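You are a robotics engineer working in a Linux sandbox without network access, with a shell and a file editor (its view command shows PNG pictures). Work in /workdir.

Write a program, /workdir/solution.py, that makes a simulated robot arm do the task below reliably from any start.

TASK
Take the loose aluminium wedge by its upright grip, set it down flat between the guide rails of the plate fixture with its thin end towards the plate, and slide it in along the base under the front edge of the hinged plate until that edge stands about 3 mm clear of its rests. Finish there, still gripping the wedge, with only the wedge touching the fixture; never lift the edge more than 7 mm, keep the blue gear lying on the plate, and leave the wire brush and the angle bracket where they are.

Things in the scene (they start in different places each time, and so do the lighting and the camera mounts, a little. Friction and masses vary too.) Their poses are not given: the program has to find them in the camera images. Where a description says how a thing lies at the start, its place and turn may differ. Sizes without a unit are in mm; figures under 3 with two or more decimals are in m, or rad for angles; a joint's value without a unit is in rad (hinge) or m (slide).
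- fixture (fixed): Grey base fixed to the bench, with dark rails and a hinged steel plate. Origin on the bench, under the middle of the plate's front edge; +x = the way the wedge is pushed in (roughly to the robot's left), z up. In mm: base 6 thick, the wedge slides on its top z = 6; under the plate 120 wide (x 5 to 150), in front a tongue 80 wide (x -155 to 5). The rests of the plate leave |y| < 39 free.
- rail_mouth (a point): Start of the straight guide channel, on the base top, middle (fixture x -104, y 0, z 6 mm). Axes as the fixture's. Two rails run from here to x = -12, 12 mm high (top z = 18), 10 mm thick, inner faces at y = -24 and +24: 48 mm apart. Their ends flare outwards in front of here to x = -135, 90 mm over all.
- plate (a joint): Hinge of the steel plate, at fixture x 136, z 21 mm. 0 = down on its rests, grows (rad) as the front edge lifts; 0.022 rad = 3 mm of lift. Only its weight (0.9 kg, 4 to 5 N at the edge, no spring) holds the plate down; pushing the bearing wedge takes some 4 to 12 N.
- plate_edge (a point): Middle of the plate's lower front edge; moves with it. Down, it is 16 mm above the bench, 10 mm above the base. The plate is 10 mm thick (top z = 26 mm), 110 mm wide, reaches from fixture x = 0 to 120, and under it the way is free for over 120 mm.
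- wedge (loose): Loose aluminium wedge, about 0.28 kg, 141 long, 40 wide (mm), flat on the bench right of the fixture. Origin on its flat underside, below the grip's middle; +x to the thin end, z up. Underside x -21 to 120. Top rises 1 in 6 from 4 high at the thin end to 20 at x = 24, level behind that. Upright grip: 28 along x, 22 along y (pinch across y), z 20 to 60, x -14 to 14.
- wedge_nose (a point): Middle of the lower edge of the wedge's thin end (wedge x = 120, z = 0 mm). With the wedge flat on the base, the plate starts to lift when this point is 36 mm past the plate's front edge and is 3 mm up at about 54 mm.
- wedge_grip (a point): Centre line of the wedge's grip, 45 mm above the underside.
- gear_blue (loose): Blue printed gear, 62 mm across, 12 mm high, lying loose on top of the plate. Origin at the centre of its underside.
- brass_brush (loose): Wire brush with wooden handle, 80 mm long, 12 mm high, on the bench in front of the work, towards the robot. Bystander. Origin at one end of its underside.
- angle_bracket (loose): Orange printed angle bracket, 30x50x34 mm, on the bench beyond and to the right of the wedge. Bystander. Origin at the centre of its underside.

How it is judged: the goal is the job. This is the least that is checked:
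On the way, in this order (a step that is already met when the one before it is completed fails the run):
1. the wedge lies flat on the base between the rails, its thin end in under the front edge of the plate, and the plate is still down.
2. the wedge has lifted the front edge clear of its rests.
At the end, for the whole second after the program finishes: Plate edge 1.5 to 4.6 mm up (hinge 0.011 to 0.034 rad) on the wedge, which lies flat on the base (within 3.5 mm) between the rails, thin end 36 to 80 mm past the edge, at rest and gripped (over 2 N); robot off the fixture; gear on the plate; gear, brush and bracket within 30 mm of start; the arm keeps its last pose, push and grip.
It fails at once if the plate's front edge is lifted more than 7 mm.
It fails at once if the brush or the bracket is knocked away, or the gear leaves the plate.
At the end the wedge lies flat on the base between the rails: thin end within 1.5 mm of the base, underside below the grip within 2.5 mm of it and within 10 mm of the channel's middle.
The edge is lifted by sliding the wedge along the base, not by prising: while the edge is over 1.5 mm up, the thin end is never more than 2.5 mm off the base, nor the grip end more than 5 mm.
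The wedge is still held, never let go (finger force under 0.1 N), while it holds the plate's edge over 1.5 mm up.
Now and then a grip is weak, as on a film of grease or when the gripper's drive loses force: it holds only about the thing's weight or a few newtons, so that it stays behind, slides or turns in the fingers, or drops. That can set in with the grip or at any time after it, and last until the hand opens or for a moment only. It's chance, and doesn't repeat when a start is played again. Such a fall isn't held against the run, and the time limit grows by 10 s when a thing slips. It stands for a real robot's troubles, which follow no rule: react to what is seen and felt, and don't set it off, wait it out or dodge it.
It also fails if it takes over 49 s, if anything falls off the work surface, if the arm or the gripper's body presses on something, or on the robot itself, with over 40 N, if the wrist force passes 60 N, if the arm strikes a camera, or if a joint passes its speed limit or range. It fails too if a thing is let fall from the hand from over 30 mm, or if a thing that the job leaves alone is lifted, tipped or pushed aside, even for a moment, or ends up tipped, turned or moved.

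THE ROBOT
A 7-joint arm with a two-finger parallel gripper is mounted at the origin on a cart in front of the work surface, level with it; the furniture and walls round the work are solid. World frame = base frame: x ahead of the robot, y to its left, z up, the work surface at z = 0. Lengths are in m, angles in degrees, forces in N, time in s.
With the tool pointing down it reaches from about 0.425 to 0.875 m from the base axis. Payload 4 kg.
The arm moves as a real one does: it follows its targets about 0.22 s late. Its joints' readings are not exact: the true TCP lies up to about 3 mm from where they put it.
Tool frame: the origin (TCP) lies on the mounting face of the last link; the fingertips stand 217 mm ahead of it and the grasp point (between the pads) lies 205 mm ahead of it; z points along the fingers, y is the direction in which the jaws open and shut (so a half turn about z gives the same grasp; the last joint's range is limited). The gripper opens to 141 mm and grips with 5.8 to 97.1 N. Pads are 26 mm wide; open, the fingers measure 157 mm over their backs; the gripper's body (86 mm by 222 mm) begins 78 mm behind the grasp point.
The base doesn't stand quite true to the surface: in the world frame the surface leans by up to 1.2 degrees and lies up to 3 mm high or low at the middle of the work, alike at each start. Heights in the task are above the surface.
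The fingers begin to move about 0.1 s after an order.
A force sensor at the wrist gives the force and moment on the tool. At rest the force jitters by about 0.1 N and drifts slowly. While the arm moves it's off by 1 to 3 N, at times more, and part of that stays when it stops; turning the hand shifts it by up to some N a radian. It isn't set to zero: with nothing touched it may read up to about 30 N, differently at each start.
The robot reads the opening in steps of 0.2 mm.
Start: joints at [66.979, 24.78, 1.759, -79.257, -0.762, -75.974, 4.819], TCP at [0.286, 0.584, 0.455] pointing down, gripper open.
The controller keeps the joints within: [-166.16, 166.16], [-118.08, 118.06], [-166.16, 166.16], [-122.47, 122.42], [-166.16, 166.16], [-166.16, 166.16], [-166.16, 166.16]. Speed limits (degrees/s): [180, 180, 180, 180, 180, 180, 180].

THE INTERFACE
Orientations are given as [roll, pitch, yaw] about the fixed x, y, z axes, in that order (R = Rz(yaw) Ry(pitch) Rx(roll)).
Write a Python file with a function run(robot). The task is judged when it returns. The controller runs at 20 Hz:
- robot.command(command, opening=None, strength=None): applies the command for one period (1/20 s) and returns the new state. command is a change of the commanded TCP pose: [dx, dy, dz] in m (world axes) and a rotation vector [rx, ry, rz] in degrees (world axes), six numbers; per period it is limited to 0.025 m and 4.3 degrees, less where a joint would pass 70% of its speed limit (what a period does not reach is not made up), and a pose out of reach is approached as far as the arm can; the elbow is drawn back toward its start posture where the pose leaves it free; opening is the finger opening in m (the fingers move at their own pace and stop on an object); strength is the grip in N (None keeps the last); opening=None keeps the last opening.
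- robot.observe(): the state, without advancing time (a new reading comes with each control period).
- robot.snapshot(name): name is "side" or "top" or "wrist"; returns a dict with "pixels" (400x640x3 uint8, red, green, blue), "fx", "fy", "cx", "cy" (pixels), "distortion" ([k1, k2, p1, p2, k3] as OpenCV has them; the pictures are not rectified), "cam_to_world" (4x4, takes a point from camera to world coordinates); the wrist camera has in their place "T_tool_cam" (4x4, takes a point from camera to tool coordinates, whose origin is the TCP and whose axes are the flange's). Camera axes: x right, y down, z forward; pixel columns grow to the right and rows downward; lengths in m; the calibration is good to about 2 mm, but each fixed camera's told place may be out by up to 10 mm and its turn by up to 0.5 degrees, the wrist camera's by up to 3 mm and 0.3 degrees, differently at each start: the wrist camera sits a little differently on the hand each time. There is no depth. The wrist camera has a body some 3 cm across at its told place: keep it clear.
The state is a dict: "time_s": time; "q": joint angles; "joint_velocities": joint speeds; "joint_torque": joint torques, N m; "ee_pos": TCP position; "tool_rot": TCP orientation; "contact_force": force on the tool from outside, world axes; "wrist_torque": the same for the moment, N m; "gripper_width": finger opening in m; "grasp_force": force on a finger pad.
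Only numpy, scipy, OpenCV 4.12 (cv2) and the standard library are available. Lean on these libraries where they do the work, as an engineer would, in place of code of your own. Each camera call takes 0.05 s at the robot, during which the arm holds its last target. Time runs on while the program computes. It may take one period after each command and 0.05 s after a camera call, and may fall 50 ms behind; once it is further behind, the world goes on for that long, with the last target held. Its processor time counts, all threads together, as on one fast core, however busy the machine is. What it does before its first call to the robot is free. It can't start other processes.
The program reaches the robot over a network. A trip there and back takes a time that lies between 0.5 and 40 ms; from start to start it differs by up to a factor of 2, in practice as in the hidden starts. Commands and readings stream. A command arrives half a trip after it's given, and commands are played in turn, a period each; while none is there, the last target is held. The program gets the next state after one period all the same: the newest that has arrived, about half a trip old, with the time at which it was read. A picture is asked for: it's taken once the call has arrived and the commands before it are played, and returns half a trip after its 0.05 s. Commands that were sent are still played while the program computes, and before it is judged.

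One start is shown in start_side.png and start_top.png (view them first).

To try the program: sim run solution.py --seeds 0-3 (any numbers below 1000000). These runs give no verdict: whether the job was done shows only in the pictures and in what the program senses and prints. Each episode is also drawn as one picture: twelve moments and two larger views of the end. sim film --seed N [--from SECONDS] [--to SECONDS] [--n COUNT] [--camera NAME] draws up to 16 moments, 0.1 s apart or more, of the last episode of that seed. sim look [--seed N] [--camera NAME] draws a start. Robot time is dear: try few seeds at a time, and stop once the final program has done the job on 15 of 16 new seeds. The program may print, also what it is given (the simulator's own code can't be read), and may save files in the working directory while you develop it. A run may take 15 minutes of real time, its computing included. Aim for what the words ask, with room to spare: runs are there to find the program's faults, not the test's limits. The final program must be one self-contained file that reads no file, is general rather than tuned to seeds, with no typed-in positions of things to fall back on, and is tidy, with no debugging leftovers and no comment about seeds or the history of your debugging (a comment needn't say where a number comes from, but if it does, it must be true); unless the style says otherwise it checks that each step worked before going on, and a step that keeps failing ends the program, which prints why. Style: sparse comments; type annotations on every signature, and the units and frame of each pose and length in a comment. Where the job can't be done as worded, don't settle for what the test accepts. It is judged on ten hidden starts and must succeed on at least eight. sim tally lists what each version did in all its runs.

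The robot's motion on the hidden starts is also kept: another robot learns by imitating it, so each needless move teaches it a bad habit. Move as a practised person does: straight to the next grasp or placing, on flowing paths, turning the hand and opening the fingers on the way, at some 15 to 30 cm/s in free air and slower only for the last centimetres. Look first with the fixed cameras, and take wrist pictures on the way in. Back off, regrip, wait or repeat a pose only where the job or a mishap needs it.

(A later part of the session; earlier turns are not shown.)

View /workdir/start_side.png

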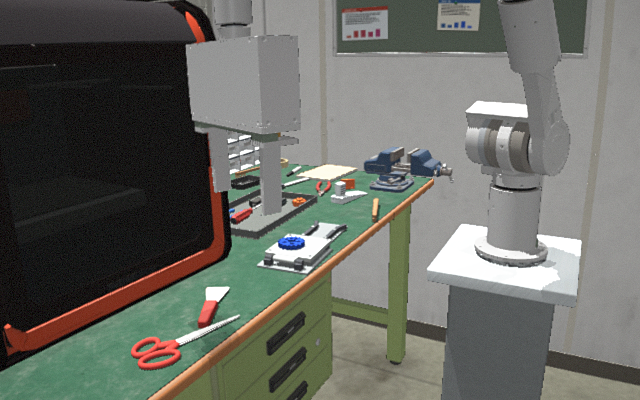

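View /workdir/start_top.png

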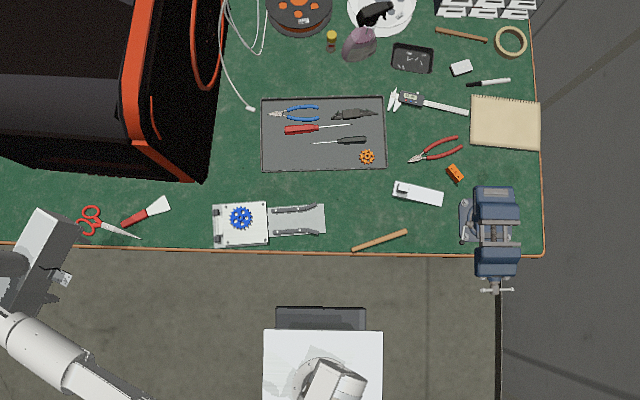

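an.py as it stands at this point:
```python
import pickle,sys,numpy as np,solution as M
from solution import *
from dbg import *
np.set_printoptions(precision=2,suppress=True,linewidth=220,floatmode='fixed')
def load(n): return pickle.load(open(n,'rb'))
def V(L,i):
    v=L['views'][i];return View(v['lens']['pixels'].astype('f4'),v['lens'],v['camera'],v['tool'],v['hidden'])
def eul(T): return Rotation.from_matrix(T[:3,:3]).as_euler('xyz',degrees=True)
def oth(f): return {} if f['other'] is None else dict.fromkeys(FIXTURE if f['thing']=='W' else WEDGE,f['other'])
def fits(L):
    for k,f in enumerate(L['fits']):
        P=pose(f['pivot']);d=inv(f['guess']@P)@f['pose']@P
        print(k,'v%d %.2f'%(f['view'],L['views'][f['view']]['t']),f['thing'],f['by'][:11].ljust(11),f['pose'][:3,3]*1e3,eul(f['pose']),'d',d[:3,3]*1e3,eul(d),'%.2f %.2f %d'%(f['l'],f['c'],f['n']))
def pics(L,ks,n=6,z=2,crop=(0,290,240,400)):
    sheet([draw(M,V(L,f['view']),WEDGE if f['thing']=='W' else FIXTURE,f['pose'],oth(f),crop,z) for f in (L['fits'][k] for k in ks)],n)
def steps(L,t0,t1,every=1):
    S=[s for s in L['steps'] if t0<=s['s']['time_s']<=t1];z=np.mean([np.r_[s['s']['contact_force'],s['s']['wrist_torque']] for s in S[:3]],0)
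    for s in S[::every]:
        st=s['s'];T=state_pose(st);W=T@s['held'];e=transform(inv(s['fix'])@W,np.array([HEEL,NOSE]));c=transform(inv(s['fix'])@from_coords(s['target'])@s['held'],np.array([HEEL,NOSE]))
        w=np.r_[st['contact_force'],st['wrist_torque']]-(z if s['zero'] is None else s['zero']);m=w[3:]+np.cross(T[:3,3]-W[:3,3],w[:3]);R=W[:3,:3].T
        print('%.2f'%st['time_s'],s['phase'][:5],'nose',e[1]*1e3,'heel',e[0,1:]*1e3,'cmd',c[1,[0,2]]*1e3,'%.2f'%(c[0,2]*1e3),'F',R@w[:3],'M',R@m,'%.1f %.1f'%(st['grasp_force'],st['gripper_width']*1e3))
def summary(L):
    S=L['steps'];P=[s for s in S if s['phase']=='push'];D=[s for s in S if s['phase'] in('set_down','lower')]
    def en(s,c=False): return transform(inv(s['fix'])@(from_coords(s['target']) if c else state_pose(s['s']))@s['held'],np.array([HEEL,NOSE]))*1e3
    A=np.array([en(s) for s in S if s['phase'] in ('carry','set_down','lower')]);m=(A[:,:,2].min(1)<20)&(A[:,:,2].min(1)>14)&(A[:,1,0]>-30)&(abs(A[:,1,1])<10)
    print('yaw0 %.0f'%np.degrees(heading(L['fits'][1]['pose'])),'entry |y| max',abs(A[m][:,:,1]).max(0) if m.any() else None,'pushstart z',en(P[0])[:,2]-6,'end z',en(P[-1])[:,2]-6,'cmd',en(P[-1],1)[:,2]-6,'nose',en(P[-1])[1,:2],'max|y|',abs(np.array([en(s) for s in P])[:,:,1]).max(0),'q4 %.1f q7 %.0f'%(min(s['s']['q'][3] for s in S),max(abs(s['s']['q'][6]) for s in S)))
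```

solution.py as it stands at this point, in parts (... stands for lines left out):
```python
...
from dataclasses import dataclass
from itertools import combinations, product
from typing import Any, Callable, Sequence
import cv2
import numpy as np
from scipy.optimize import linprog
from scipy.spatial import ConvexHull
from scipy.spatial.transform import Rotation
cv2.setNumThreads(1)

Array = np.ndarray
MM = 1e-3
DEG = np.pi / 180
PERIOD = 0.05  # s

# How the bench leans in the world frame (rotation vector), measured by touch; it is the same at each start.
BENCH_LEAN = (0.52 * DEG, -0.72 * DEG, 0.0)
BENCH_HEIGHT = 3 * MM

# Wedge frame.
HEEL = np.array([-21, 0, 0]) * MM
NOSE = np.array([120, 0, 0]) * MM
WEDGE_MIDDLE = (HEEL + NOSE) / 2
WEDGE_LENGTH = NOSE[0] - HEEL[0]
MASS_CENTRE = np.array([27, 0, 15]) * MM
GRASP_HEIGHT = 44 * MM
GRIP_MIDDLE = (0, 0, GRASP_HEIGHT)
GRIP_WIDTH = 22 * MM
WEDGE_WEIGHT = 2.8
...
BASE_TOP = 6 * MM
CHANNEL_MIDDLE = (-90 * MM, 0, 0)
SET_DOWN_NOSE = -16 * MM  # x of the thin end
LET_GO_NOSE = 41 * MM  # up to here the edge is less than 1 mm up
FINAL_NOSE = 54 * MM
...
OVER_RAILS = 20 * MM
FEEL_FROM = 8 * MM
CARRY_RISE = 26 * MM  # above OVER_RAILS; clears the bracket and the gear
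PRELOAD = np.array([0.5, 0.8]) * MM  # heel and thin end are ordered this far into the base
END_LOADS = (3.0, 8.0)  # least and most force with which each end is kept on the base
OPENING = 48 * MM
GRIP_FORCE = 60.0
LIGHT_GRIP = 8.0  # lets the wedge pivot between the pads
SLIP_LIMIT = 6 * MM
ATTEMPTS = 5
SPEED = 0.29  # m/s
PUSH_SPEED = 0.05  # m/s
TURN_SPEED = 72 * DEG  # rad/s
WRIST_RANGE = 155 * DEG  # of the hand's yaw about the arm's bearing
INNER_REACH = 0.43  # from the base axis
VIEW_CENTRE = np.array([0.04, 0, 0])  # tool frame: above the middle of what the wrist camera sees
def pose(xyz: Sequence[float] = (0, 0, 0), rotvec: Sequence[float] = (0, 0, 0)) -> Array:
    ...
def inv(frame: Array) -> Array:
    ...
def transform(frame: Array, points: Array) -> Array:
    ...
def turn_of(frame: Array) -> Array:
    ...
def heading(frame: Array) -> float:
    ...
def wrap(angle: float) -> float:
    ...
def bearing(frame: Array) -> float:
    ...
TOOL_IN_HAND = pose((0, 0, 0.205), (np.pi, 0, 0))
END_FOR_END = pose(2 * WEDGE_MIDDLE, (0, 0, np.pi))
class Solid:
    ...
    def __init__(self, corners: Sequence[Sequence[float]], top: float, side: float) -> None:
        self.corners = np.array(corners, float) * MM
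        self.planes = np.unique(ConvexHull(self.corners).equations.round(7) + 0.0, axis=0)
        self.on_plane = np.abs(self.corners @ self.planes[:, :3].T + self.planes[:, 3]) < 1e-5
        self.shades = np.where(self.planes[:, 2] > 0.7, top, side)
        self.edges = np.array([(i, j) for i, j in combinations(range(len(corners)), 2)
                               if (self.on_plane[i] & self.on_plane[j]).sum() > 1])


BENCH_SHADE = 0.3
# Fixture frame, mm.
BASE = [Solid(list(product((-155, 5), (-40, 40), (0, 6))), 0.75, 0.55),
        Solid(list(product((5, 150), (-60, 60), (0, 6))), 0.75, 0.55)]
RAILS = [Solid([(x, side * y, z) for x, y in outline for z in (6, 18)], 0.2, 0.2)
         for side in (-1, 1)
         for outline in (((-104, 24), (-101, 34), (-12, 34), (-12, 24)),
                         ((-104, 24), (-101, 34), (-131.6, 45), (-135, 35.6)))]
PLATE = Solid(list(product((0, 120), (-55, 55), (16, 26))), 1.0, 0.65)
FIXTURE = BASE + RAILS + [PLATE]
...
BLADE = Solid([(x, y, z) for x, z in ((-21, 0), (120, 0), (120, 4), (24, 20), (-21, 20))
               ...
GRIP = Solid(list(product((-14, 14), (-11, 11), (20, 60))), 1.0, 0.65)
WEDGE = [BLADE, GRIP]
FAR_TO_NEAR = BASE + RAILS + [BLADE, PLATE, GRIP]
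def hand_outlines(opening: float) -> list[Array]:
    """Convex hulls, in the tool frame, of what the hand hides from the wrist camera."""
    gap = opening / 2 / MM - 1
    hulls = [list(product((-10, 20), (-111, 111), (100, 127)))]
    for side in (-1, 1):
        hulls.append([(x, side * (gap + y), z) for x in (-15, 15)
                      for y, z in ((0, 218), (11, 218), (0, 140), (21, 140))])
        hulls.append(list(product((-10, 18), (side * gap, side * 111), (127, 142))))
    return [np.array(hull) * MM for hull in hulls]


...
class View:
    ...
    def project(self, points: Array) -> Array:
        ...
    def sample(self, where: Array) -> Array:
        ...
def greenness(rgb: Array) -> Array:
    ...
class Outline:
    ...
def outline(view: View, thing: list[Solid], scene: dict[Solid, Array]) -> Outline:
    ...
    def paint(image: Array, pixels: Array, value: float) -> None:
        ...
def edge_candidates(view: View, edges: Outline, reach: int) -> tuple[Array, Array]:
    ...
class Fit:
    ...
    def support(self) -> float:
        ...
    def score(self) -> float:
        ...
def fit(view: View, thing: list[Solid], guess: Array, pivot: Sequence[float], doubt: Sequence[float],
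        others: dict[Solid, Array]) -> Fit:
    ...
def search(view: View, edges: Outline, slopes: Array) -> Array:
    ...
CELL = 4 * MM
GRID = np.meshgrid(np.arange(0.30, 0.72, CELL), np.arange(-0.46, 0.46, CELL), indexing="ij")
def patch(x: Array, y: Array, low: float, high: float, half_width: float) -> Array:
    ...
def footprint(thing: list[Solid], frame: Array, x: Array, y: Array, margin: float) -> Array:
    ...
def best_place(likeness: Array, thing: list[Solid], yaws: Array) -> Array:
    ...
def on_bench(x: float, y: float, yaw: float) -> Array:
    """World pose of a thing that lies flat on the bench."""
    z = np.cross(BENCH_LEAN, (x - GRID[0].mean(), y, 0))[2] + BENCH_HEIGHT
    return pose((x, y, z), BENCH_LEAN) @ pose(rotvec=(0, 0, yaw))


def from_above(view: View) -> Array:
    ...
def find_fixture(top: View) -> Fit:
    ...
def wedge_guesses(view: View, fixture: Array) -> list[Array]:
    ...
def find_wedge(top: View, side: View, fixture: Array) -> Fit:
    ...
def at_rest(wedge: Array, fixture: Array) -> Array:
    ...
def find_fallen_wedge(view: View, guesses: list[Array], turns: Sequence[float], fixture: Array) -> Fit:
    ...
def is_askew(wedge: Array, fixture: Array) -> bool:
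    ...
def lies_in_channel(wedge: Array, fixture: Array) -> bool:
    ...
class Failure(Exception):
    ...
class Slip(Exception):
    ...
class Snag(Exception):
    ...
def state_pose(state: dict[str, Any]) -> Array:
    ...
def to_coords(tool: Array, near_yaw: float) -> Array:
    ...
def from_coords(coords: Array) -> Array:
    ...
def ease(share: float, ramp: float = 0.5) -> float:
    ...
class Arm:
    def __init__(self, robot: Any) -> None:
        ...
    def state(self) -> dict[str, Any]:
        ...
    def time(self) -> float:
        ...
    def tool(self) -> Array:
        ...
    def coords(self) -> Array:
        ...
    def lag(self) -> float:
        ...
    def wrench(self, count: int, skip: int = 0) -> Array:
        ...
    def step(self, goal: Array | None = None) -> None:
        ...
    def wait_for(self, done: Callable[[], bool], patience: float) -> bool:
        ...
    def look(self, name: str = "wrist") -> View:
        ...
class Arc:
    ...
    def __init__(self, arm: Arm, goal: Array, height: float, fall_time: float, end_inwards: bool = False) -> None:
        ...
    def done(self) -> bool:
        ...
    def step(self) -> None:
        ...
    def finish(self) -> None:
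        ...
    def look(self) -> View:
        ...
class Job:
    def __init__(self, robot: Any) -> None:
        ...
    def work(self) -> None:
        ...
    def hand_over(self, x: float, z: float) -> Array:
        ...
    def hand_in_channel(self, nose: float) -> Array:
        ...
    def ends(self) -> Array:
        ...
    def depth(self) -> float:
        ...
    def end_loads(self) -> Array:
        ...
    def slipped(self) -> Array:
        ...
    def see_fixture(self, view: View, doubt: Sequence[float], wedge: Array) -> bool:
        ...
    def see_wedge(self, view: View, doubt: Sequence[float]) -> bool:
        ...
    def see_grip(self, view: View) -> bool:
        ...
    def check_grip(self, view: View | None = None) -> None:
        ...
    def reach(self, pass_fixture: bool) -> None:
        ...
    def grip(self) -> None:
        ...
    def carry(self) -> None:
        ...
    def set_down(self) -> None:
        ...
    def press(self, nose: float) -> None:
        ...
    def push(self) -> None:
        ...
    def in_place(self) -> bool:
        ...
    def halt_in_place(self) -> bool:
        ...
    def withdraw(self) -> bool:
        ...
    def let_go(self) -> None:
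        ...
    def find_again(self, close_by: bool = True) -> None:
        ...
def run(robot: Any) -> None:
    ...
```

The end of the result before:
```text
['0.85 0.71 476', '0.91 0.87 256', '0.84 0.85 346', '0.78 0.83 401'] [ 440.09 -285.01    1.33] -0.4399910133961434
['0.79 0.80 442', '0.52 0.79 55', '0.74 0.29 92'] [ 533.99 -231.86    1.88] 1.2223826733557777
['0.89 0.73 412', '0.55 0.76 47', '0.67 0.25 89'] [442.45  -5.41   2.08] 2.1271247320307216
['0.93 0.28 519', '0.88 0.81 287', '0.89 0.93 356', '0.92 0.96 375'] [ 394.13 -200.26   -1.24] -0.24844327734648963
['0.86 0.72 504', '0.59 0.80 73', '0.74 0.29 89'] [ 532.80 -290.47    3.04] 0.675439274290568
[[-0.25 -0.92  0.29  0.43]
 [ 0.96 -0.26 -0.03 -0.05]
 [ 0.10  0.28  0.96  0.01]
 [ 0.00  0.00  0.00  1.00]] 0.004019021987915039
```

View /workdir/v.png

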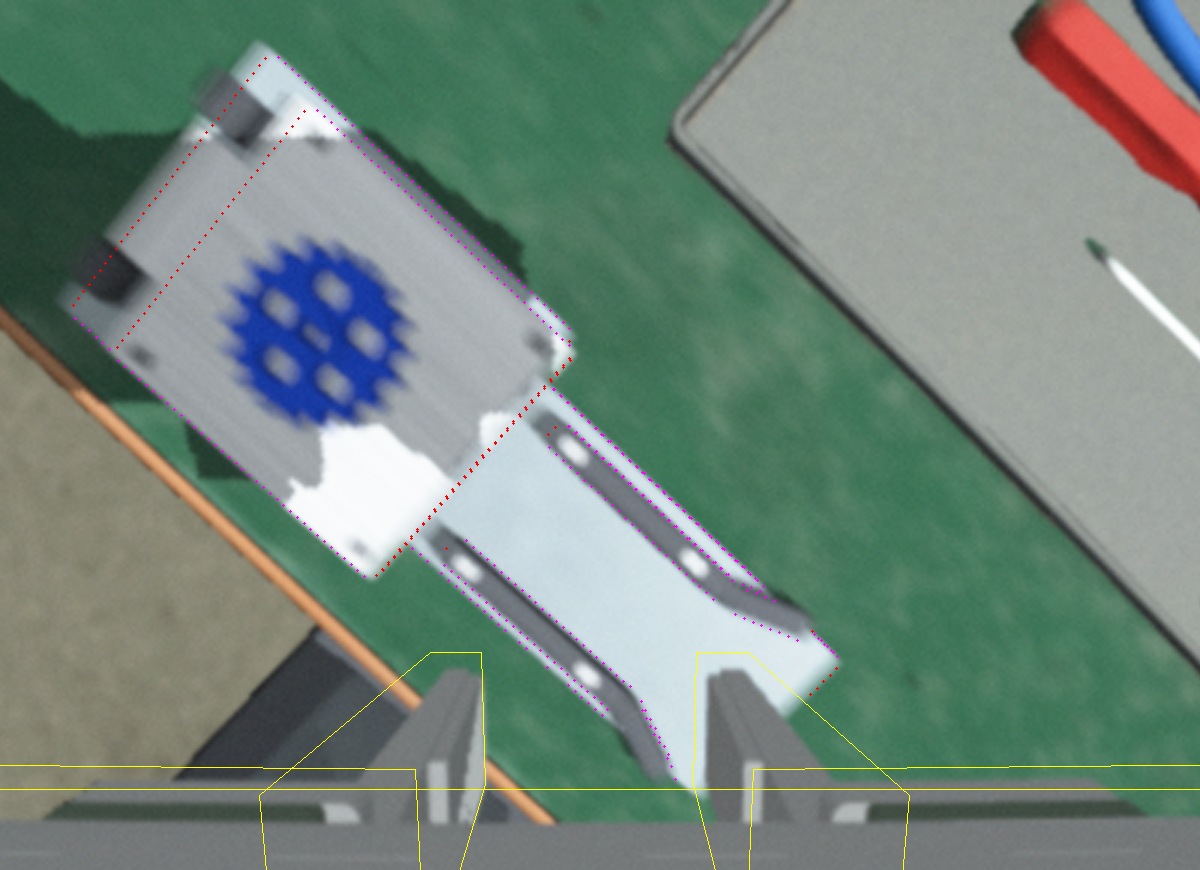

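```bash
cd /workdir; python3 -c "
from an import *
ims=[]
for n in ('452_-285_4','421_-97_5','521_-283_7'):
  L=load('d/r_%s.pkl'%n);F=[f for f in L['fits'] if f['by']=='see_fixture'];P=[f for f in L['fits'] if f['by']=='push']
  for f in (F[-1],P[-1]):
    v=V(L,f['view']);r=fit(v,FIXTURE,f['guess'],f['pivot'],f['doubt'],oth(f));ims.append(draw(M,v,FIXTURE,r.pose,oth(f),(170,245,245,395) if f is F[-1] else (115,190,245,395),6))
sheet(ims,2)"
```

View /workdir/v.png

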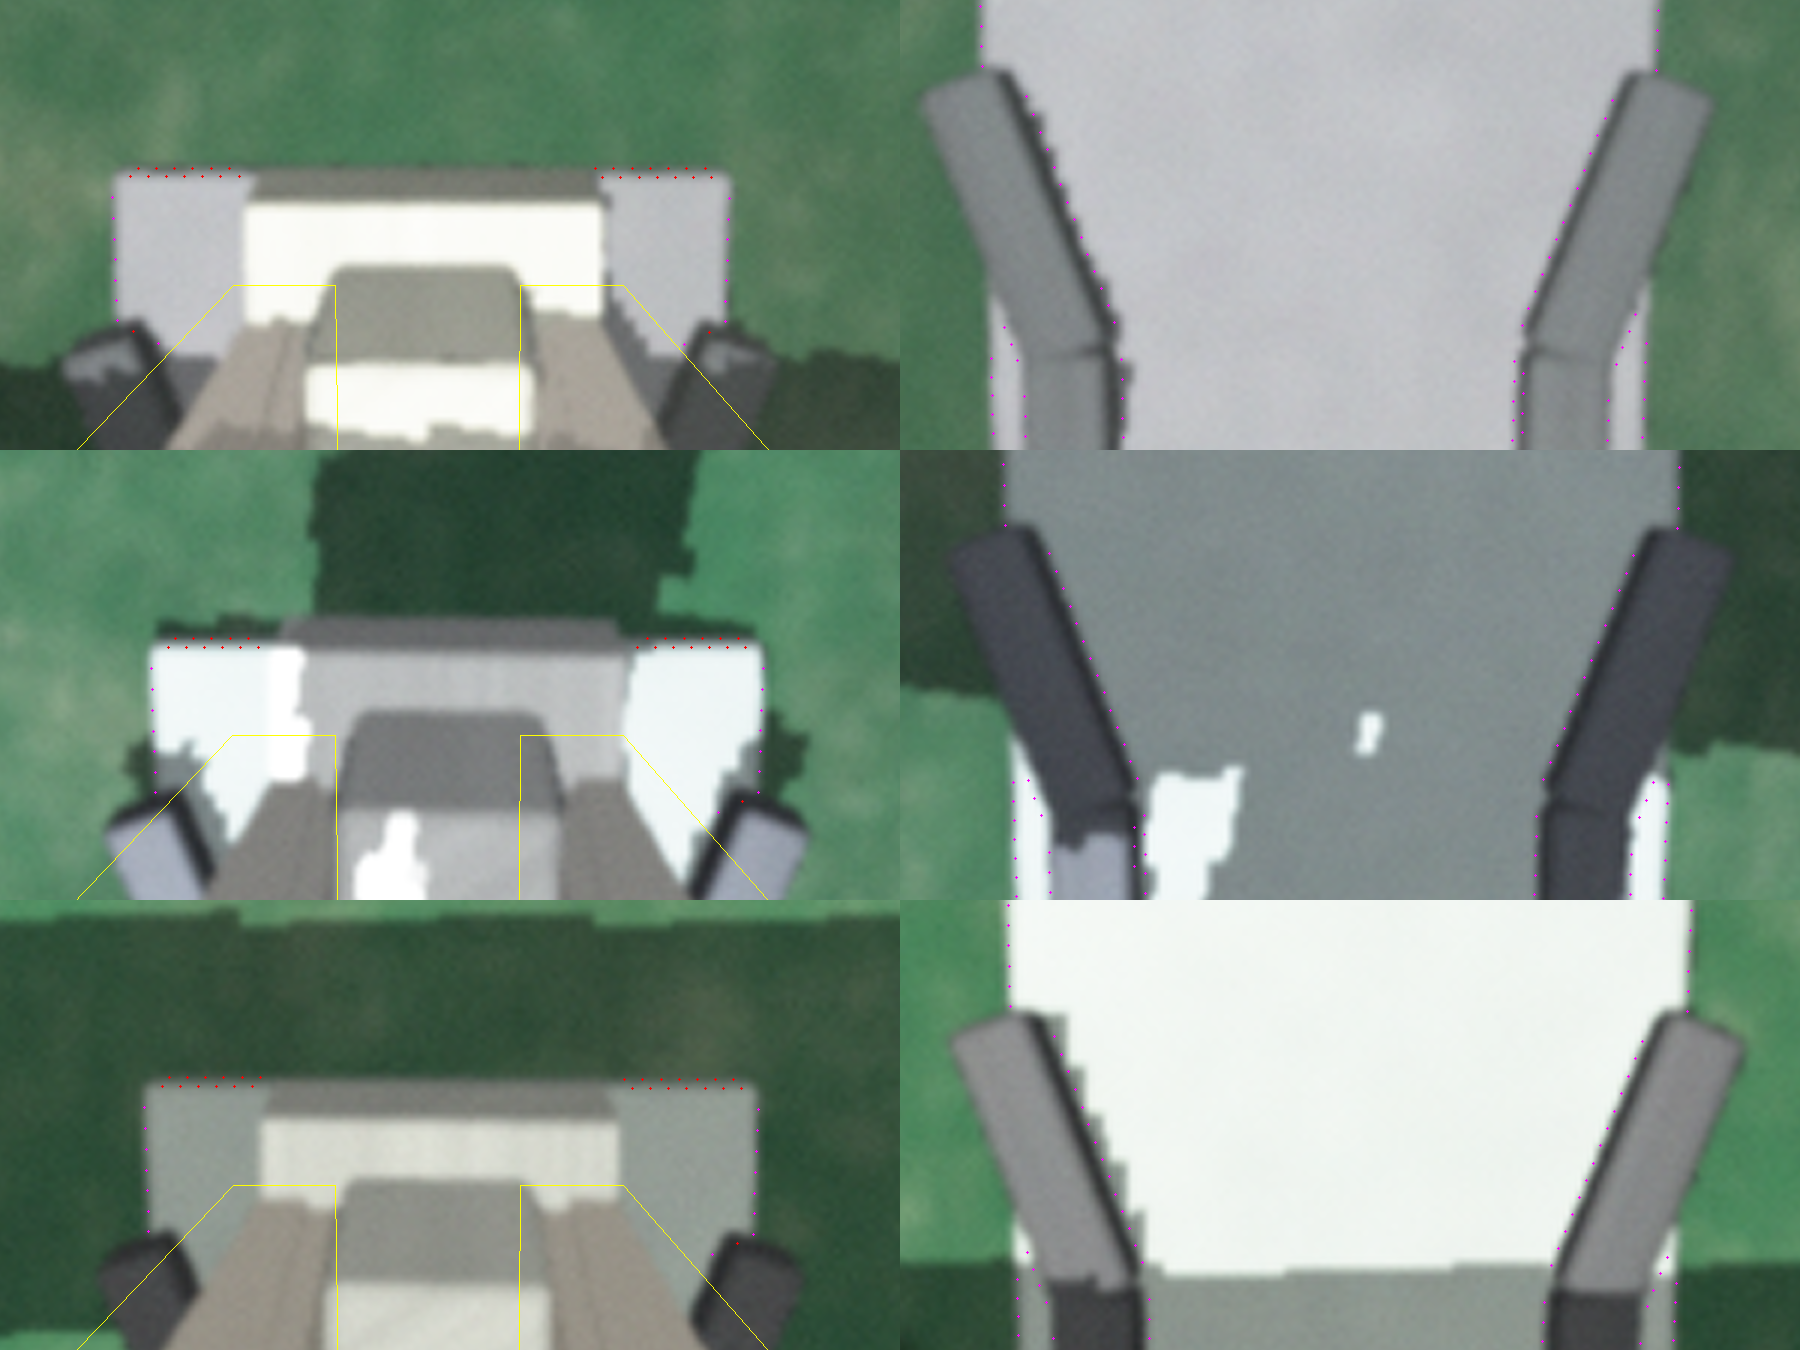

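```bash
cd /workdir; python3 - <<'E'
s=open('solution.py').read()
s=s.replace("product((-10, 20), (-111, 111), (100, 127))","product((-43, 20), (-111, 111), (100, 127))").replace("(-101, 34)","(-104, 34)")
s=s.replace("""# How the bench leans in the world frame (rotation vector), measured by touch; it is the same at each start.
""","""# The arm's base is not true to the bench, alike at each start: a world point of the bench's plane
# as the wrist camera gauges it, and the plane's lean as a rotation vector, measured by touch.
""").replace("BENCH_LEAN = (0.52 * DEG, -0.72 * DEG, 0.0)\nBENCH_HEIGHT = 3 * MM\n","BENCH_POINT = np.array([0.5, 0, 0.0035])\nBENCH_LEAN = (0.52 * DEG, -0.72 * DEG, 0.0)\n")
s=s.replace("z = np.cross(BENCH_LEAN, (x - GRID[0].mean(), y, 0))[2] + BENCH_HEIGHT","z = BENCH_POINT[2] + np.cross(BENCH_LEAN, (x, y, 0) - BENCH_POINT)[2]")
open('solution.py','w').write(s)
E
cat > go.sh <<'E'
cat solution.py tail.py $2 > dev.py; sim run dev.py --seeds $1 > out.txt; grep -v drawn out.txt
python3 -c "
from an import *
import re
for n in re.findall(r'd/r_\S+',open('out.txt').read()):
    try: print(n,end=' ');summary(load(n))
    except Exception as e: print(repr(e))"
E
sed -i 's/m=(A\[:,:,2\].min(1)<20)&(A\[:,:,2\].min(1)>14)/m=(A[:,:,2].min(1)<24)\&(A[:,:,2].min(1)>19)/' an.py; bash go.sh 3-6
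```

```text
seed 3: stopped at 49.00 s: out of time (49.0 s, 1.52 s of it while the program computed)
  peaks (forces smoothed over 0.04 s; joint_speed as a share of its limit): {'wrist_N': 23.38, 'joint_speed': 0.32}
  printed:
    14.2 s: the wedge does not follow the hand along the base
    23.0 s: the wedge does not follow the hand along the base
    31.9 s: the wedge does not follow the hand along the base
    40.8 s: the wedge does not follow the hand along the base
seed 4: ran (16.17 s, 0.11 s of it while the program computed)
  peaks (forces smoothed over 0.04 s; joint_speed as a share of its limit): {'wrist_N': 11.04, 'joint_speed': 0.41}
  printed:
    14.5 s: the wedge does not follow the hand along the base
    Done: the thin end is 50.4 mm past the plate's edge.
    [('reach', 0.12), ('grip', 4.04), ('carry', 4.46), ('set_down', 8.56), ('push', 9.72), ('halt_in_place', 14.54)] end 14.86 backwards True
    d/r_433_-117_8.pkl
seed 5: ran (19.72 s, 0.17 s of it while the program computed)
  peaks (forces smoothed over 0.04 s; joint_speed as a share of its limit): {'wrist_N': 15.69, 'joint_speed': 0.3}
  printed:
    14.3 s: the wedge does not follow the hand along the base
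    Done: the thin end is 53.2 mm past the plate's edge.
    [('reach', 0.12), ('grip', 4.98), ('carry', 5.39), ('set_down', 8.21), ('push', 9.53), ('halt_in_place', 14.3), ('withdraw', 14.61), ('let_go', 15.24), ('find_again', 15.54), ('grip', 16.57), ('push', 16.98)] end 18.43 backwards False
    d/r_492_-297_9.pkl
seed 6: ran (23.13 s, 0.11 s of it while the program computed)
  peaks (forces smoothed over 0.04 s; joint_speed as a share of its limit): {'wrist_N': 21.11, 'joint_speed': 0.32}
  printed:
    14.6 s: the wedge does not follow the hand along the base
    21.5 s: the wedge does not follow the hand along the base
    Done: the thin end is 50.4 mm past the plate's edge.
    [('reach', 0.12), ('grip', 5.24), ('carry', 5.66), ('set_down', 8.46), ('push', 9.87), ('halt_in_place', 14.62), ('withdraw', 14.93), ('let_go', 16.17), ('find_again', 16.47), ('grip', 17.43), ('push', 17.85), ('halt_in_place', 21.52)] end 21.83 backwards False
    d/r_567_-347_10.pkl
4 run
d/r_433_-117_8.pkl yaw0 85 entry |y| max [0.50 0.74] pushstart z [4.71 4.87] end z [4.79 4.56] cmd [3.95 4.30] nose [50.23  0.50] max|y| [0.83 1.22] q4 -118.1 q7 95
d/r_492_-297_9.pkl yaw0 77 entry |y| max [0.88 0.58] pushstart z [3.40 3.40] end z [3.71 3.30] cmd [3.05 2.56] nose [53.18 -0.86] max|y| [4.29 4.82] q4 -115.8 q7 112
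d/r_567_-347_10.pkl yaw0 98 entry |y| max [0.82 0.61] pushstart z [2.44 2.44] end z [3.84 3.66] cmd [2.64 2.60] nose [50.42 -1.21] max|y| [2.38 1.81] q4 -121.1 q7 131
```

```bash
cd /workdir; python3 -c "
from an import *
L=load('d/r_433_-117_8.pkl');steps(L,8.3,15,4);L=load('d/r_567_-347_10.pkl');steps(L,8.3,15,4)
for s in L['steps'][::8]: print('%.2f'%s['s']['time_s'],s['s']['q'],(s['s']['ee_pos']-from_coords(s['target'])[:3,3])*1e3)"
```

```text
8.34 carry nose [-16.44  -2.12  41.14] heel [-3.41 40.99] cmd [-15.97  27.29] 27.29 F [ 4.13 -1.91  0.53] M [0.41 1.11 0.07] 59.7 21.7
8.68 set_d nose [-18.15  -0.75  27.91] heel [-0.73 27.81] cmd [-16.00  24.75] 24.75 F [-0.42 -0.85  0.11] M [ 0.20 -0.10 -0.01] 59.7 21.7
8.88 set_d nose [-18.99  -0.90  24.44] heel [-0.61 24.56] cmd [-16.00  19.75] 19.75 F [-0.10 -0.13  0.40] M [ 0.02 -0.03  0.01] 59.7 21.7
9.07 set_d nose [-18.21  -0.31  19.67] heel [-0.35 19.87] cmd [-16.00  14.75] 14.75 F [-0.03  0.08  0.08] M [-0.03 -0.02 -0.01] 59.7 21.7
9.28 set_d nose [-17.63  -0.15  15.13] heel [-0.39 15.28] cmd [-16.00  12.15] 12.15 F [-0.24 -0.10 -0.17] M [ 0.03 -0.05  0.00] 59.7 21.7
9.47 set_d nose [-17.39  -0.23  12.63] heel [-0.53 12.70] cmd [-16.00  10.35] 10.35 F [ 0.08 -0.17  0.05] M [0.06 0.03 0.00] 59.7 21.7
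9.68 set_d nose [-17.31  -0.30  11.07] heel [-0.59 11.06] cmd [-16.00   8.55] 8.55 F [-0.39 -0.31  1.94] M [ 0.09 -0.22  0.01] 59.7 21.7
9.88 push nose [-17.36  -0.35  10.83] heel [-0.65 10.71] cmd [-17.19  10.05] 10.28 F [ 0.28  0.99 10.37] M [ 0.19 -0.27 -0.05] 59.7 21.7
10.14 push nose [-17.43  -0.28  10.70] heel [-0.65 10.80] cmd [-15.09  10.05] 10.24 F [ 0.28 -0.08  5.11] M [ 0.14 -0.35 -0.04] 59.7 21.7
10.34 push nose [-17.46  -0.30  10.59] heel [-0.62 10.79] cmd [-9.62 10.05] 10.19 F [-0.33  0.50  6.69] M [ 0.13 -0.43  0.01] 59.7 21.7
10.61 push nose [-12.75  -0.14  10.44] heel [-0.60 10.81] cmd [-1.20 10.05] 10.18 F [-2.09 -0.14  9.40] M [ 0.12 -0.55  0.01] 59.7 21.7
10.88 push nose [-4.27  0.82 10.23] heel [ 0.38 10.80] cmd [ 8.22 10.05] 10.18 F [-2.37 -0.03 12.32] M [ 0.14 -0.60  0.02] 59.7 21.7
11.07 push nose [ 2.36  0.91 10.18] heel [ 0.44 10.80] cmd [17.66 10.05] 10.18 F [-2.36  0.10 12.70] M [ 0.18 -0.59  0.04] 59.7 21.7
11.34 push nose [13.01  0.80 10.20] heel [ 0.31 10.79] cmd [27.09 10.05] 10.18 F [-2.69  0.32 12.43] M [ 0.10 -0.65  0.02] 59.7 21.7
11.61 push nose [23.69  0.84 10.16] heel [ 0.33 10.79] cmd [36.53 10.05] 10.18 F [-2.33  0.18 12.63] M [ 0.15 -0.60  0.02] 59.7 21.7
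11.81 push nose [30.50  0.82 10.15] heel [ 0.34 10.80] cmd [45.22 10.05] 10.18 F [-2.75 -0.23 12.81] M [ 0.23 -0.67  0.02] 59.7 21.7
12.07 push nose [37.75  0.41  9.72] heel [ 0.68 10.87] cmd [51.17 10.12] 10.14 F [-5.35 -0.41 11.37] M [ 0.30 -1.08  0.00] 59.9 21.7
12.28 push nose [42.39  0.68  9.77] heel [ 0.60 10.84] cmd [53.68 10.23] 10.11 F [-5.05 -0.48 11.63] M [ 0.32 -0.96  0.00] 59.9 21.7
12.54 push nose [46.37  0.99  9.92] heel [ 0.51 10.83] cmd [54.00 10.30] 10.09 F [-5.12 -0.36 10.85] M [ 0.29 -0.93 -0.01] 59.9 21.7
12.74 push nose [48.04  1.22 10.08] heel [ 0.11 10.82] cmd [54.00 10.30] 10.07 F [-4.34  0.34  8.13] M [ 0.22 -0.76  0.01] 59.9 21.7
12.94 push nose [49.59  0.72 10.32] heel [-0.35 10.79] cmd [54.00 10.30] 9.97 F [-4.29  1.13  7.22] M [ 0.20 -0.63  0.08] 59.9 21.7
13.14 push nose [50.27  0.49 10.52] heel [-0.52 10.78] cmd [54.00 10.30] 9.95 F [-4.17  1.05  8.11] M [ 0.27 -0.46  0.05] 59.9 21.7
13.34 push nose [50.25  0.49 10.52] heel [-0.50 10.76] cmd [54.00 10.30] 9.95 F [-4.20  1.17  8.28] M [ 0.25 -0.44  0.04] 59.9 21.7
13.54 push nose [50.25  0.47 10.56] heel [-0.52 10.79] cmd [54.00 10.30] 9.95 F [-4.19  1.10  8.29] M [ 0.28 -0.43  0.05] 59.9 21.7
13.74 push nose [50.25  0.50 10.54] heel [-0.50 10.77] cmd [54.00 10.30] 9.95 F [-4.23  1.09  8.35] M [ 0.28 -0.43  0.04] 59.9 21.7
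13.94 push nose [50.25  0.48 10.56] heel [-0.51 10.78] cmd [54.00 10.30] 9.95 F [-4.29  1.13  8.43] M [ 0.27 -0.44  0.05] 59.9 21.7
14.14 push nose [50.22  0.49 10.55] heel [-0.50 10.78] cmd [54.00 10.30] 9.95 F [-4.21  1.11  8.46] M [ 0.28 -0.41  0.05] 59.9 21.7
14.34 push nose [50.24  0.53 10.55] heel [-0.47 10.78] cmd [54.00 10.30] 9.95 F [-4.27  1.13  8.42] M [ 0.28 -0.44  0.04] 59.9 21.7
14.54 push nose [50.23  0.50 10.56] heel [-0.50 10.79] cmd [54.00 10.30] 9.95 F [-4.23  1.22  8.46] M [ 0.25 -0.41  0.04] 59.9 21.7
14.74 halt_ nose [50.31  0.38 10.85] heel [-0.49 10.74] cmd [50.22 10.30] 9.95 F [-1.49  1.47  9.64] M [ 0.28 -0.16  0.17] 59.9 21.7
8.31 carry nose [-19.87  -1.23  34.95] heel [-2.07 34.99] cmd [-17.05  26.50] 26.51 F [-0.29 -0.16 -0.91] M [ 0.07 -0.09 -0.02] 59.8 21.7
8.57 set_d nose [-18.36  -0.33  27.03] heel [-0.92 27.09] cmd [-16.00  24.75] 24.75 F [0.45 0.06 0.50] M [-0.02  0.11  0.01] 59.8 21.7
8.77 set_d nose [-17.57  -0.54  24.85] heel [-0.89 24.87] cmd [-16.00  19.75] 19.75 F [-0.09 -0.09  0.35] M [ 0.01 -0.03  0.00] 59.8 21.7
8.97 set_d nose [-17.32  -0.50  20.36] heel [-0.70 20.37] cmd [-16.00  14.75] 14.75 F [ 0.21 -0.30 -0.30] M [0.09 0.06 0.00] 59.8 21.7
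9.17 set_d nose [-17.28  -0.35  15.56] heel [-0.61 15.56] cmd [-16.00  12.15] 12.15 F [-0.23  0.35 -0.15] M [-0.07 -0.05 -0.01] 59.8 21.7
9.37 set_d nose [-17.27  -0.40  12.79] heel [-0.68 12.80] cmd [-16.00  10.35] 10.35 F [-0.51 -0.14 -0.16] M [ 0.04 -0.12 -0.02] 59.8 21.7
9.57 set_d nose [-17.25  -0.43  10.90] heel [-0.72 10.89] cmd [-16.00   8.55] 8.55 F [-0.27 -0.05  0.03] M [ 0.02 -0.06 -0.01] 59.8 21.7
9.77 set_d nose [-17.27  -0.38   9.06] heel [-0.68  9.06] cmd [-16.00   6.75] 6.75 F [-0.37  0.18 -0.06] M [-0.05 -0.09 -0.01] 59.8 21.7
9.97 push nose [-17.27  -0.54   8.41] heel [-0.86  8.40] cmd [-17.21   7.61] 8.05 F [ 1.70  2.15 17.85] M [ 0.28  0.07 -0.03] 59.8 21.7
10.22 push nose [-17.32  -0.49   8.24] heel [-0.76  8.53] cmd [-15.79   7.49] 8.29 F [0.19 0.21 8.74] M [ 0.08 -0.07  0.00] 59.8 21.7
10.43 push nose [-17.39  -0.48   7.99] heel [-0.76  8.62] cmd [-11.20   7.38] 8.28 F [-0.73  0.14  3.83] M [-0.02 -0.22  0.00] 59.8 21.7
10.68 push nose [-12.34  -0.72   7.83] heel [-0.86  8.68] cmd [-3.37  7.34] 8.17 F [-1.02  0.23  2.37] M [-0.01 -0.40  0.02] 59.8 21.7
10.88 push nose [-6.80 -0.82  7.70] heel [-0.74  8.68] cmd [5.98 7.34] 8.02 F [-2.44  0.19  4.86] M [ 0.06 -0.57  0.00] 59.8 21.7
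11.14 push nose [ 3.43 -0.85  7.63] heel [-1.07  8.57] cmd [15.41  7.34] 8.02 F [-2.60 -0.25 12.00] M [ 0.31 -0.48  0.03] 59.8 21.7
11.40 push nose [13.33 -0.78  7.39] heel [-1.31  8.59] cmd [24.84  7.34] 8.03 F [-2.48  0.38 15.52] M [ 0.20 -0.49  0.02] 59.8 21.7
11.60 push nose [19.92 -0.69  7.17] heel [-1.36  8.62] cmd [34.27  7.34] 8.06 F [-3.67  0.12 16.98] M [ 0.28 -0.79  0.02] 59.8 21.7
11.86 push nose [28.08 -0.66  7.02] heel [-0.87  8.66] cmd [43.32  7.37] 8.17 F [-3.64 -0.30 16.96] M [ 0.33 -0.86  0.03] 59.8 21.7
12.12 push nose [36.42 -0.62  6.89] heel [-0.53  8.71] cmd [50.06  7.42] 8.17 F [-6.01 -0.00 13.48] M [ 0.27 -1.05 -0.00] 59.8 21.7
12.32 push nose [41.03 -0.60  6.92] heel [-0.39  8.72] cmd [53.35  7.53] 8.17 F [-5.40 -0.22 13.44] M [ 0.38 -0.96  0.01] 59.8 21.7
12.57 push nose [44.81 -0.44  6.99] heel [-0.26  8.69] cmd [54.00  7.55] 8.17 F [-5.25 -0.20 12.82] M [ 0.35 -0.90  0.01] 59.8 21.7
12.78 push nose [45.39 -0.40  6.99] heel [-0.21  8.68] cmd [54.00  7.59] 8.17 F [-5.38 -0.28 12.42] M [ 0.38 -0.94  0.00] 59.8 21.7
12.97 push nose [45.43 -0.39  6.99] heel [-0.20  8.68] cmd [54.00  7.63] 8.17 F [-5.51 -0.31 12.51] M [ 0.39 -0.92  0.01] 59.8 21.7
13.18 push nose [45.45 -0.44  7.03] heel [-0.25  8.71] cmd [54.00  7.67] 8.17 F [-5.62 -0.24 12.50] M [ 0.36 -0.93  0.00] 59.8 21.7
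13.38 push nose [45.45 -0.38  6.99] heel [-0.20  8.69] cmd [54.00  7.72] 8.17 F [-5.77 -0.25 12.45] M [ 0.37 -0.94 -0.00] 59.8 21.7
13.57 push nose [45.62 -0.41  7.04] heel [-0.26  8.71] cmd [54.00  7.76] 8.17 F [-5.39 -0.20 12.95] M [ 0.39 -0.91 -0.01] 59.8 21.7
13.78 push nose [45.60 -0.34  6.98] heel [-0.20  8.66] cmd [54.00  7.81] 8.17 F [-5.63 -0.16 13.16] M [ 0.37 -0.93 -0.01] 59.8 21.7
13.97 push nose [45.62 -0.38  7.00] heel [-0.24  8.68] cmd [54.00  7.87] 8.17 F [-5.88 -0.16 13.10] M [ 0.36 -0.95 -0.02] 59.8 21.7
14.18 push nose [45.76 -0.35  7.00] heel [-0.26  8.66] cmd [54.00  7.93] 8.17 F [-5.54 -0.24 13.52] M [ 0.38 -0.91 -0.00] 59.8 21.7
14.38 push nose [45.78 -0.35  7.05] heel [-0.25  8.66] cmd [54.00  7.97] 8.17 F [-5.64 -0.05 13.74] M [ 0.40 -0.91 -0.00] 59.8 21.7
14.57 push nose [45.81 -0.38  7.10] heel [-0.29  8.67] cmd [54.00  8.00] 8.17 F [-5.50  0.11 14.34] M [ 0.37 -0.87  0.00] 59.8 21.7
14.78 halt_ nose [45.83 -0.37  7.26] heel [-0.28  8.57] cmd [45.80  8.02] 8.17 F [-3.07  0.71 17.34] M [ 0.41 -0.69 -0.02] 59.8 21.7
0.28 [ 66.79  24.78   1.96 -79.26  -0.57 -75.83   4.88] [ 0.63 -0.71  0.04]
0.68 [ 66.73  24.11   1.66 -80.07  -0.57 -75.59   3.97] [-8.96 27.12  2.49]
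1.07 [ 63.59  18.74  -0.47 -88.28   0.01 -72.81  -4.10] [-17.90  58.33   4.51]
1.48 [ 57.56  12.17  -4.12 -98.01   0.74 -69.53 -17.76] [-15.44  58.08   7.94]
1.88 [  50.30    7.83   -8.61 -105.11    1.13  -66.69  -33.63] [-15.11  57.32  10.62]
2.27 [  41.34    6.54  -13.67 -109.11    1.73  -63.94  -51.96] [-15.57  57.27  12.09]
2.67 [  30.37    8.55  -18.25 -109.79    3.35  -61.45  -72.42] [-18.22  58.07  12.00]
3.14 [  15.10   14.40  -20.25 -106.03    6.24  -60.17  -95.35] [-19.26  60.29   9.44]
3.54 [   0.18   20.78  -18.32  -99.12    7.94  -60.75 -112.53] [-19.08  60.06   7.27]
3.94 [ -13.28   27.61  -14.42  -89.26    8.22  -63.57 -125.25] [-14.58  46.51   5.16]
4.47 [ -20.83   32.68  -10.41  -83.46    7.16  -64.02 -130.50] [-0.00 -1.75 27.92]
4.94 [ -21.62   35.96   -8.57  -87.20    6.96  -57.17 -130.40] [ 1.53  0.52 22.52]
5.34 [ -22.65   37.30   -7.23  -88.62    6.39  -54.09 -129.97] [ 0.56 -1.36  1.89]
5.81 [ -23.41   37.26   -6.08  -88.82    5.46  -53.91 -129.17] [ 1.04 -1.84 -3.88]
6.28 [ -23.90   34.86   -5.28  -87.88    4.52  -57.05 -128.46] [  1.79  -5.03 -18.00]
6.74 [ -21.69   30.95   -5.19  -91.75    4.11  -56.93 -124.89] [ 19.77 -50.79   0.66]
7.21 [ -11.09   22.98   -6.55 -104.70    4.23  -51.88 -113.29] [ 26.09 -56.30   1.45]
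7.67 [   1.81   15.71   -6.92 -115.34    3.37  -48.36  -96.89] [ 19.01 -42.26   2.81]
8.14 [   8.50   13.86   -6.98 -119.51    3.04  -45.80  -88.86] [ 1.58 -2.03 15.09]
8.67 [   9.41   15.59   -7.69 -120.44    3.76  -43.40  -88.73] [ 0.60 -1.88  3.99]
9.07 [   9.80   16.50   -8.10 -120.75    4.22  -42.24  -89.00] [ 0.54 -1.37  4.85]
9.47 [  10.09   17.20   -8.47 -120.95    4.60  -41.38  -89.37] [ 0.58 -1.31  2.36]
9.87 [  10.29   17.60   -8.72 -121.04    4.84  -40.91  -89.61] [ 0.67 -1.32  2.64]
10.32 [  10.76   17.65   -9.07 -121.04    4.71  -40.85  -89.36] [ 0.44 -4.08  0.31]
10.78 [  12.00   17.65   -9.11 -121.05    4.45  -40.86  -87.92] [  0.41 -10.41   0.46]
11.24 [  13.99   17.63   -8.84 -121.04    4.21  -40.86  -85.54] [  0.69 -12.35   0.42]
11.76 [  16.30   17.63   -8.50 -121.03    3.67  -40.86  -82.60] [  0.57 -11.80   0.28]
12.22 [  18.04   17.64   -8.44 -121.01    3.41  -40.87  -80.31] [ -0.22 -11.52   0.23]
12.68 [  18.68   17.64   -8.25 -120.95    3.40  -40.90  -79.49] [-0.23 -6.83  0.28]
13.07 [  18.70   17.64   -8.24 -120.95    3.40  -40.90  -79.46] [-0.23 -6.49  0.29]
13.47 [  18.70   17.64   -8.23 -120.95    3.40  -40.90  -79.46] [-0.22 -6.25  0.25]
13.88 [  18.70   17.64   -8.22 -120.95    3.40  -40.90  -79.46] [-0.22 -6.02  0.23]
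14.28 [  18.68   17.64   -8.20 -120.95    3.42  -40.91  -79.48] [-0.16 -5.71  0.24]
14.68 [  18.64   17.64   -8.19 -120.94    3.46  -40.91  -79.55] [0.11 2.46 0.29]
15.13 [  18.08   17.62   -7.95 -120.88    4.00  -40.98  -80.36] [ 0.55  2.82 -0.21]
15.65 [  18.20   17.63   -8.14 -120.88    4.00  -40.94  -80.71] [ 0.61  7.31 -0.54]
16.11 [  17.90   17.65   -8.34 -120.90    3.94  -40.96  -81.16] [ 0.58  5.20 -0.59]
16.63 [  17.27   17.66   -8.58 -120.91    3.78  -41.07  -81.66] [ 0.51 -1.76 -0.42]
17.03 [  17.26   17.60   -8.56 -120.91    3.89  -41.13  -81.92] [-1.50 -3.79 -0.52]
17.43 [  17.09   17.54   -8.18 -120.60    4.27  -41.35  -82.32] [ 0.26 -1.56 -0.03]
17.90 [  17.05   17.52   -8.15 -120.55    4.30  -41.45  -82.59] [ 2.35 -0.66  0.59]
18.37 [  17.55   17.51   -8.60 -120.64    4.33  -41.35  -81.87] [ 1.20 -2.79  1.03]
18.83 [  17.90   17.49   -8.62 -120.68    4.18  -41.18  -81.41] [ 1.00 -7.14  1.16]
19.30 [  18.78   17.49   -8.66 -120.68    4.30  -41.17  -80.43] [ 0.23 -6.13  1.15]
19.77 [  19.03   17.48   -8.53 -120.67    4.29  -41.17  -80.12] [ 0.19 -3.36  1.15]
20.17 [  19.03   17.48   -8.53 -120.67    4.29  -41.17  -80.12] [ 0.18 -3.34  1.14]
20.57 [  19.03   17.48   -8.53 -120.67    4.29  -41.17  -80.12] [ 0.20 -3.34  1.16]
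20.97 [  19.03   17.48   -8.53 -120.67    4.29  -41.17  -80.11] [ 0.18 -3.34  1.16]
21.37 [  19.03   17.48   -8.53 -120.67    4.29  -41.17  -80.11] [ 0.18 -3.36  1.15]
21.77 [  18.96   17.47   -8.49 -120.66    4.35  -41.17  -80.20] [0.34 0.01 1.15]
```

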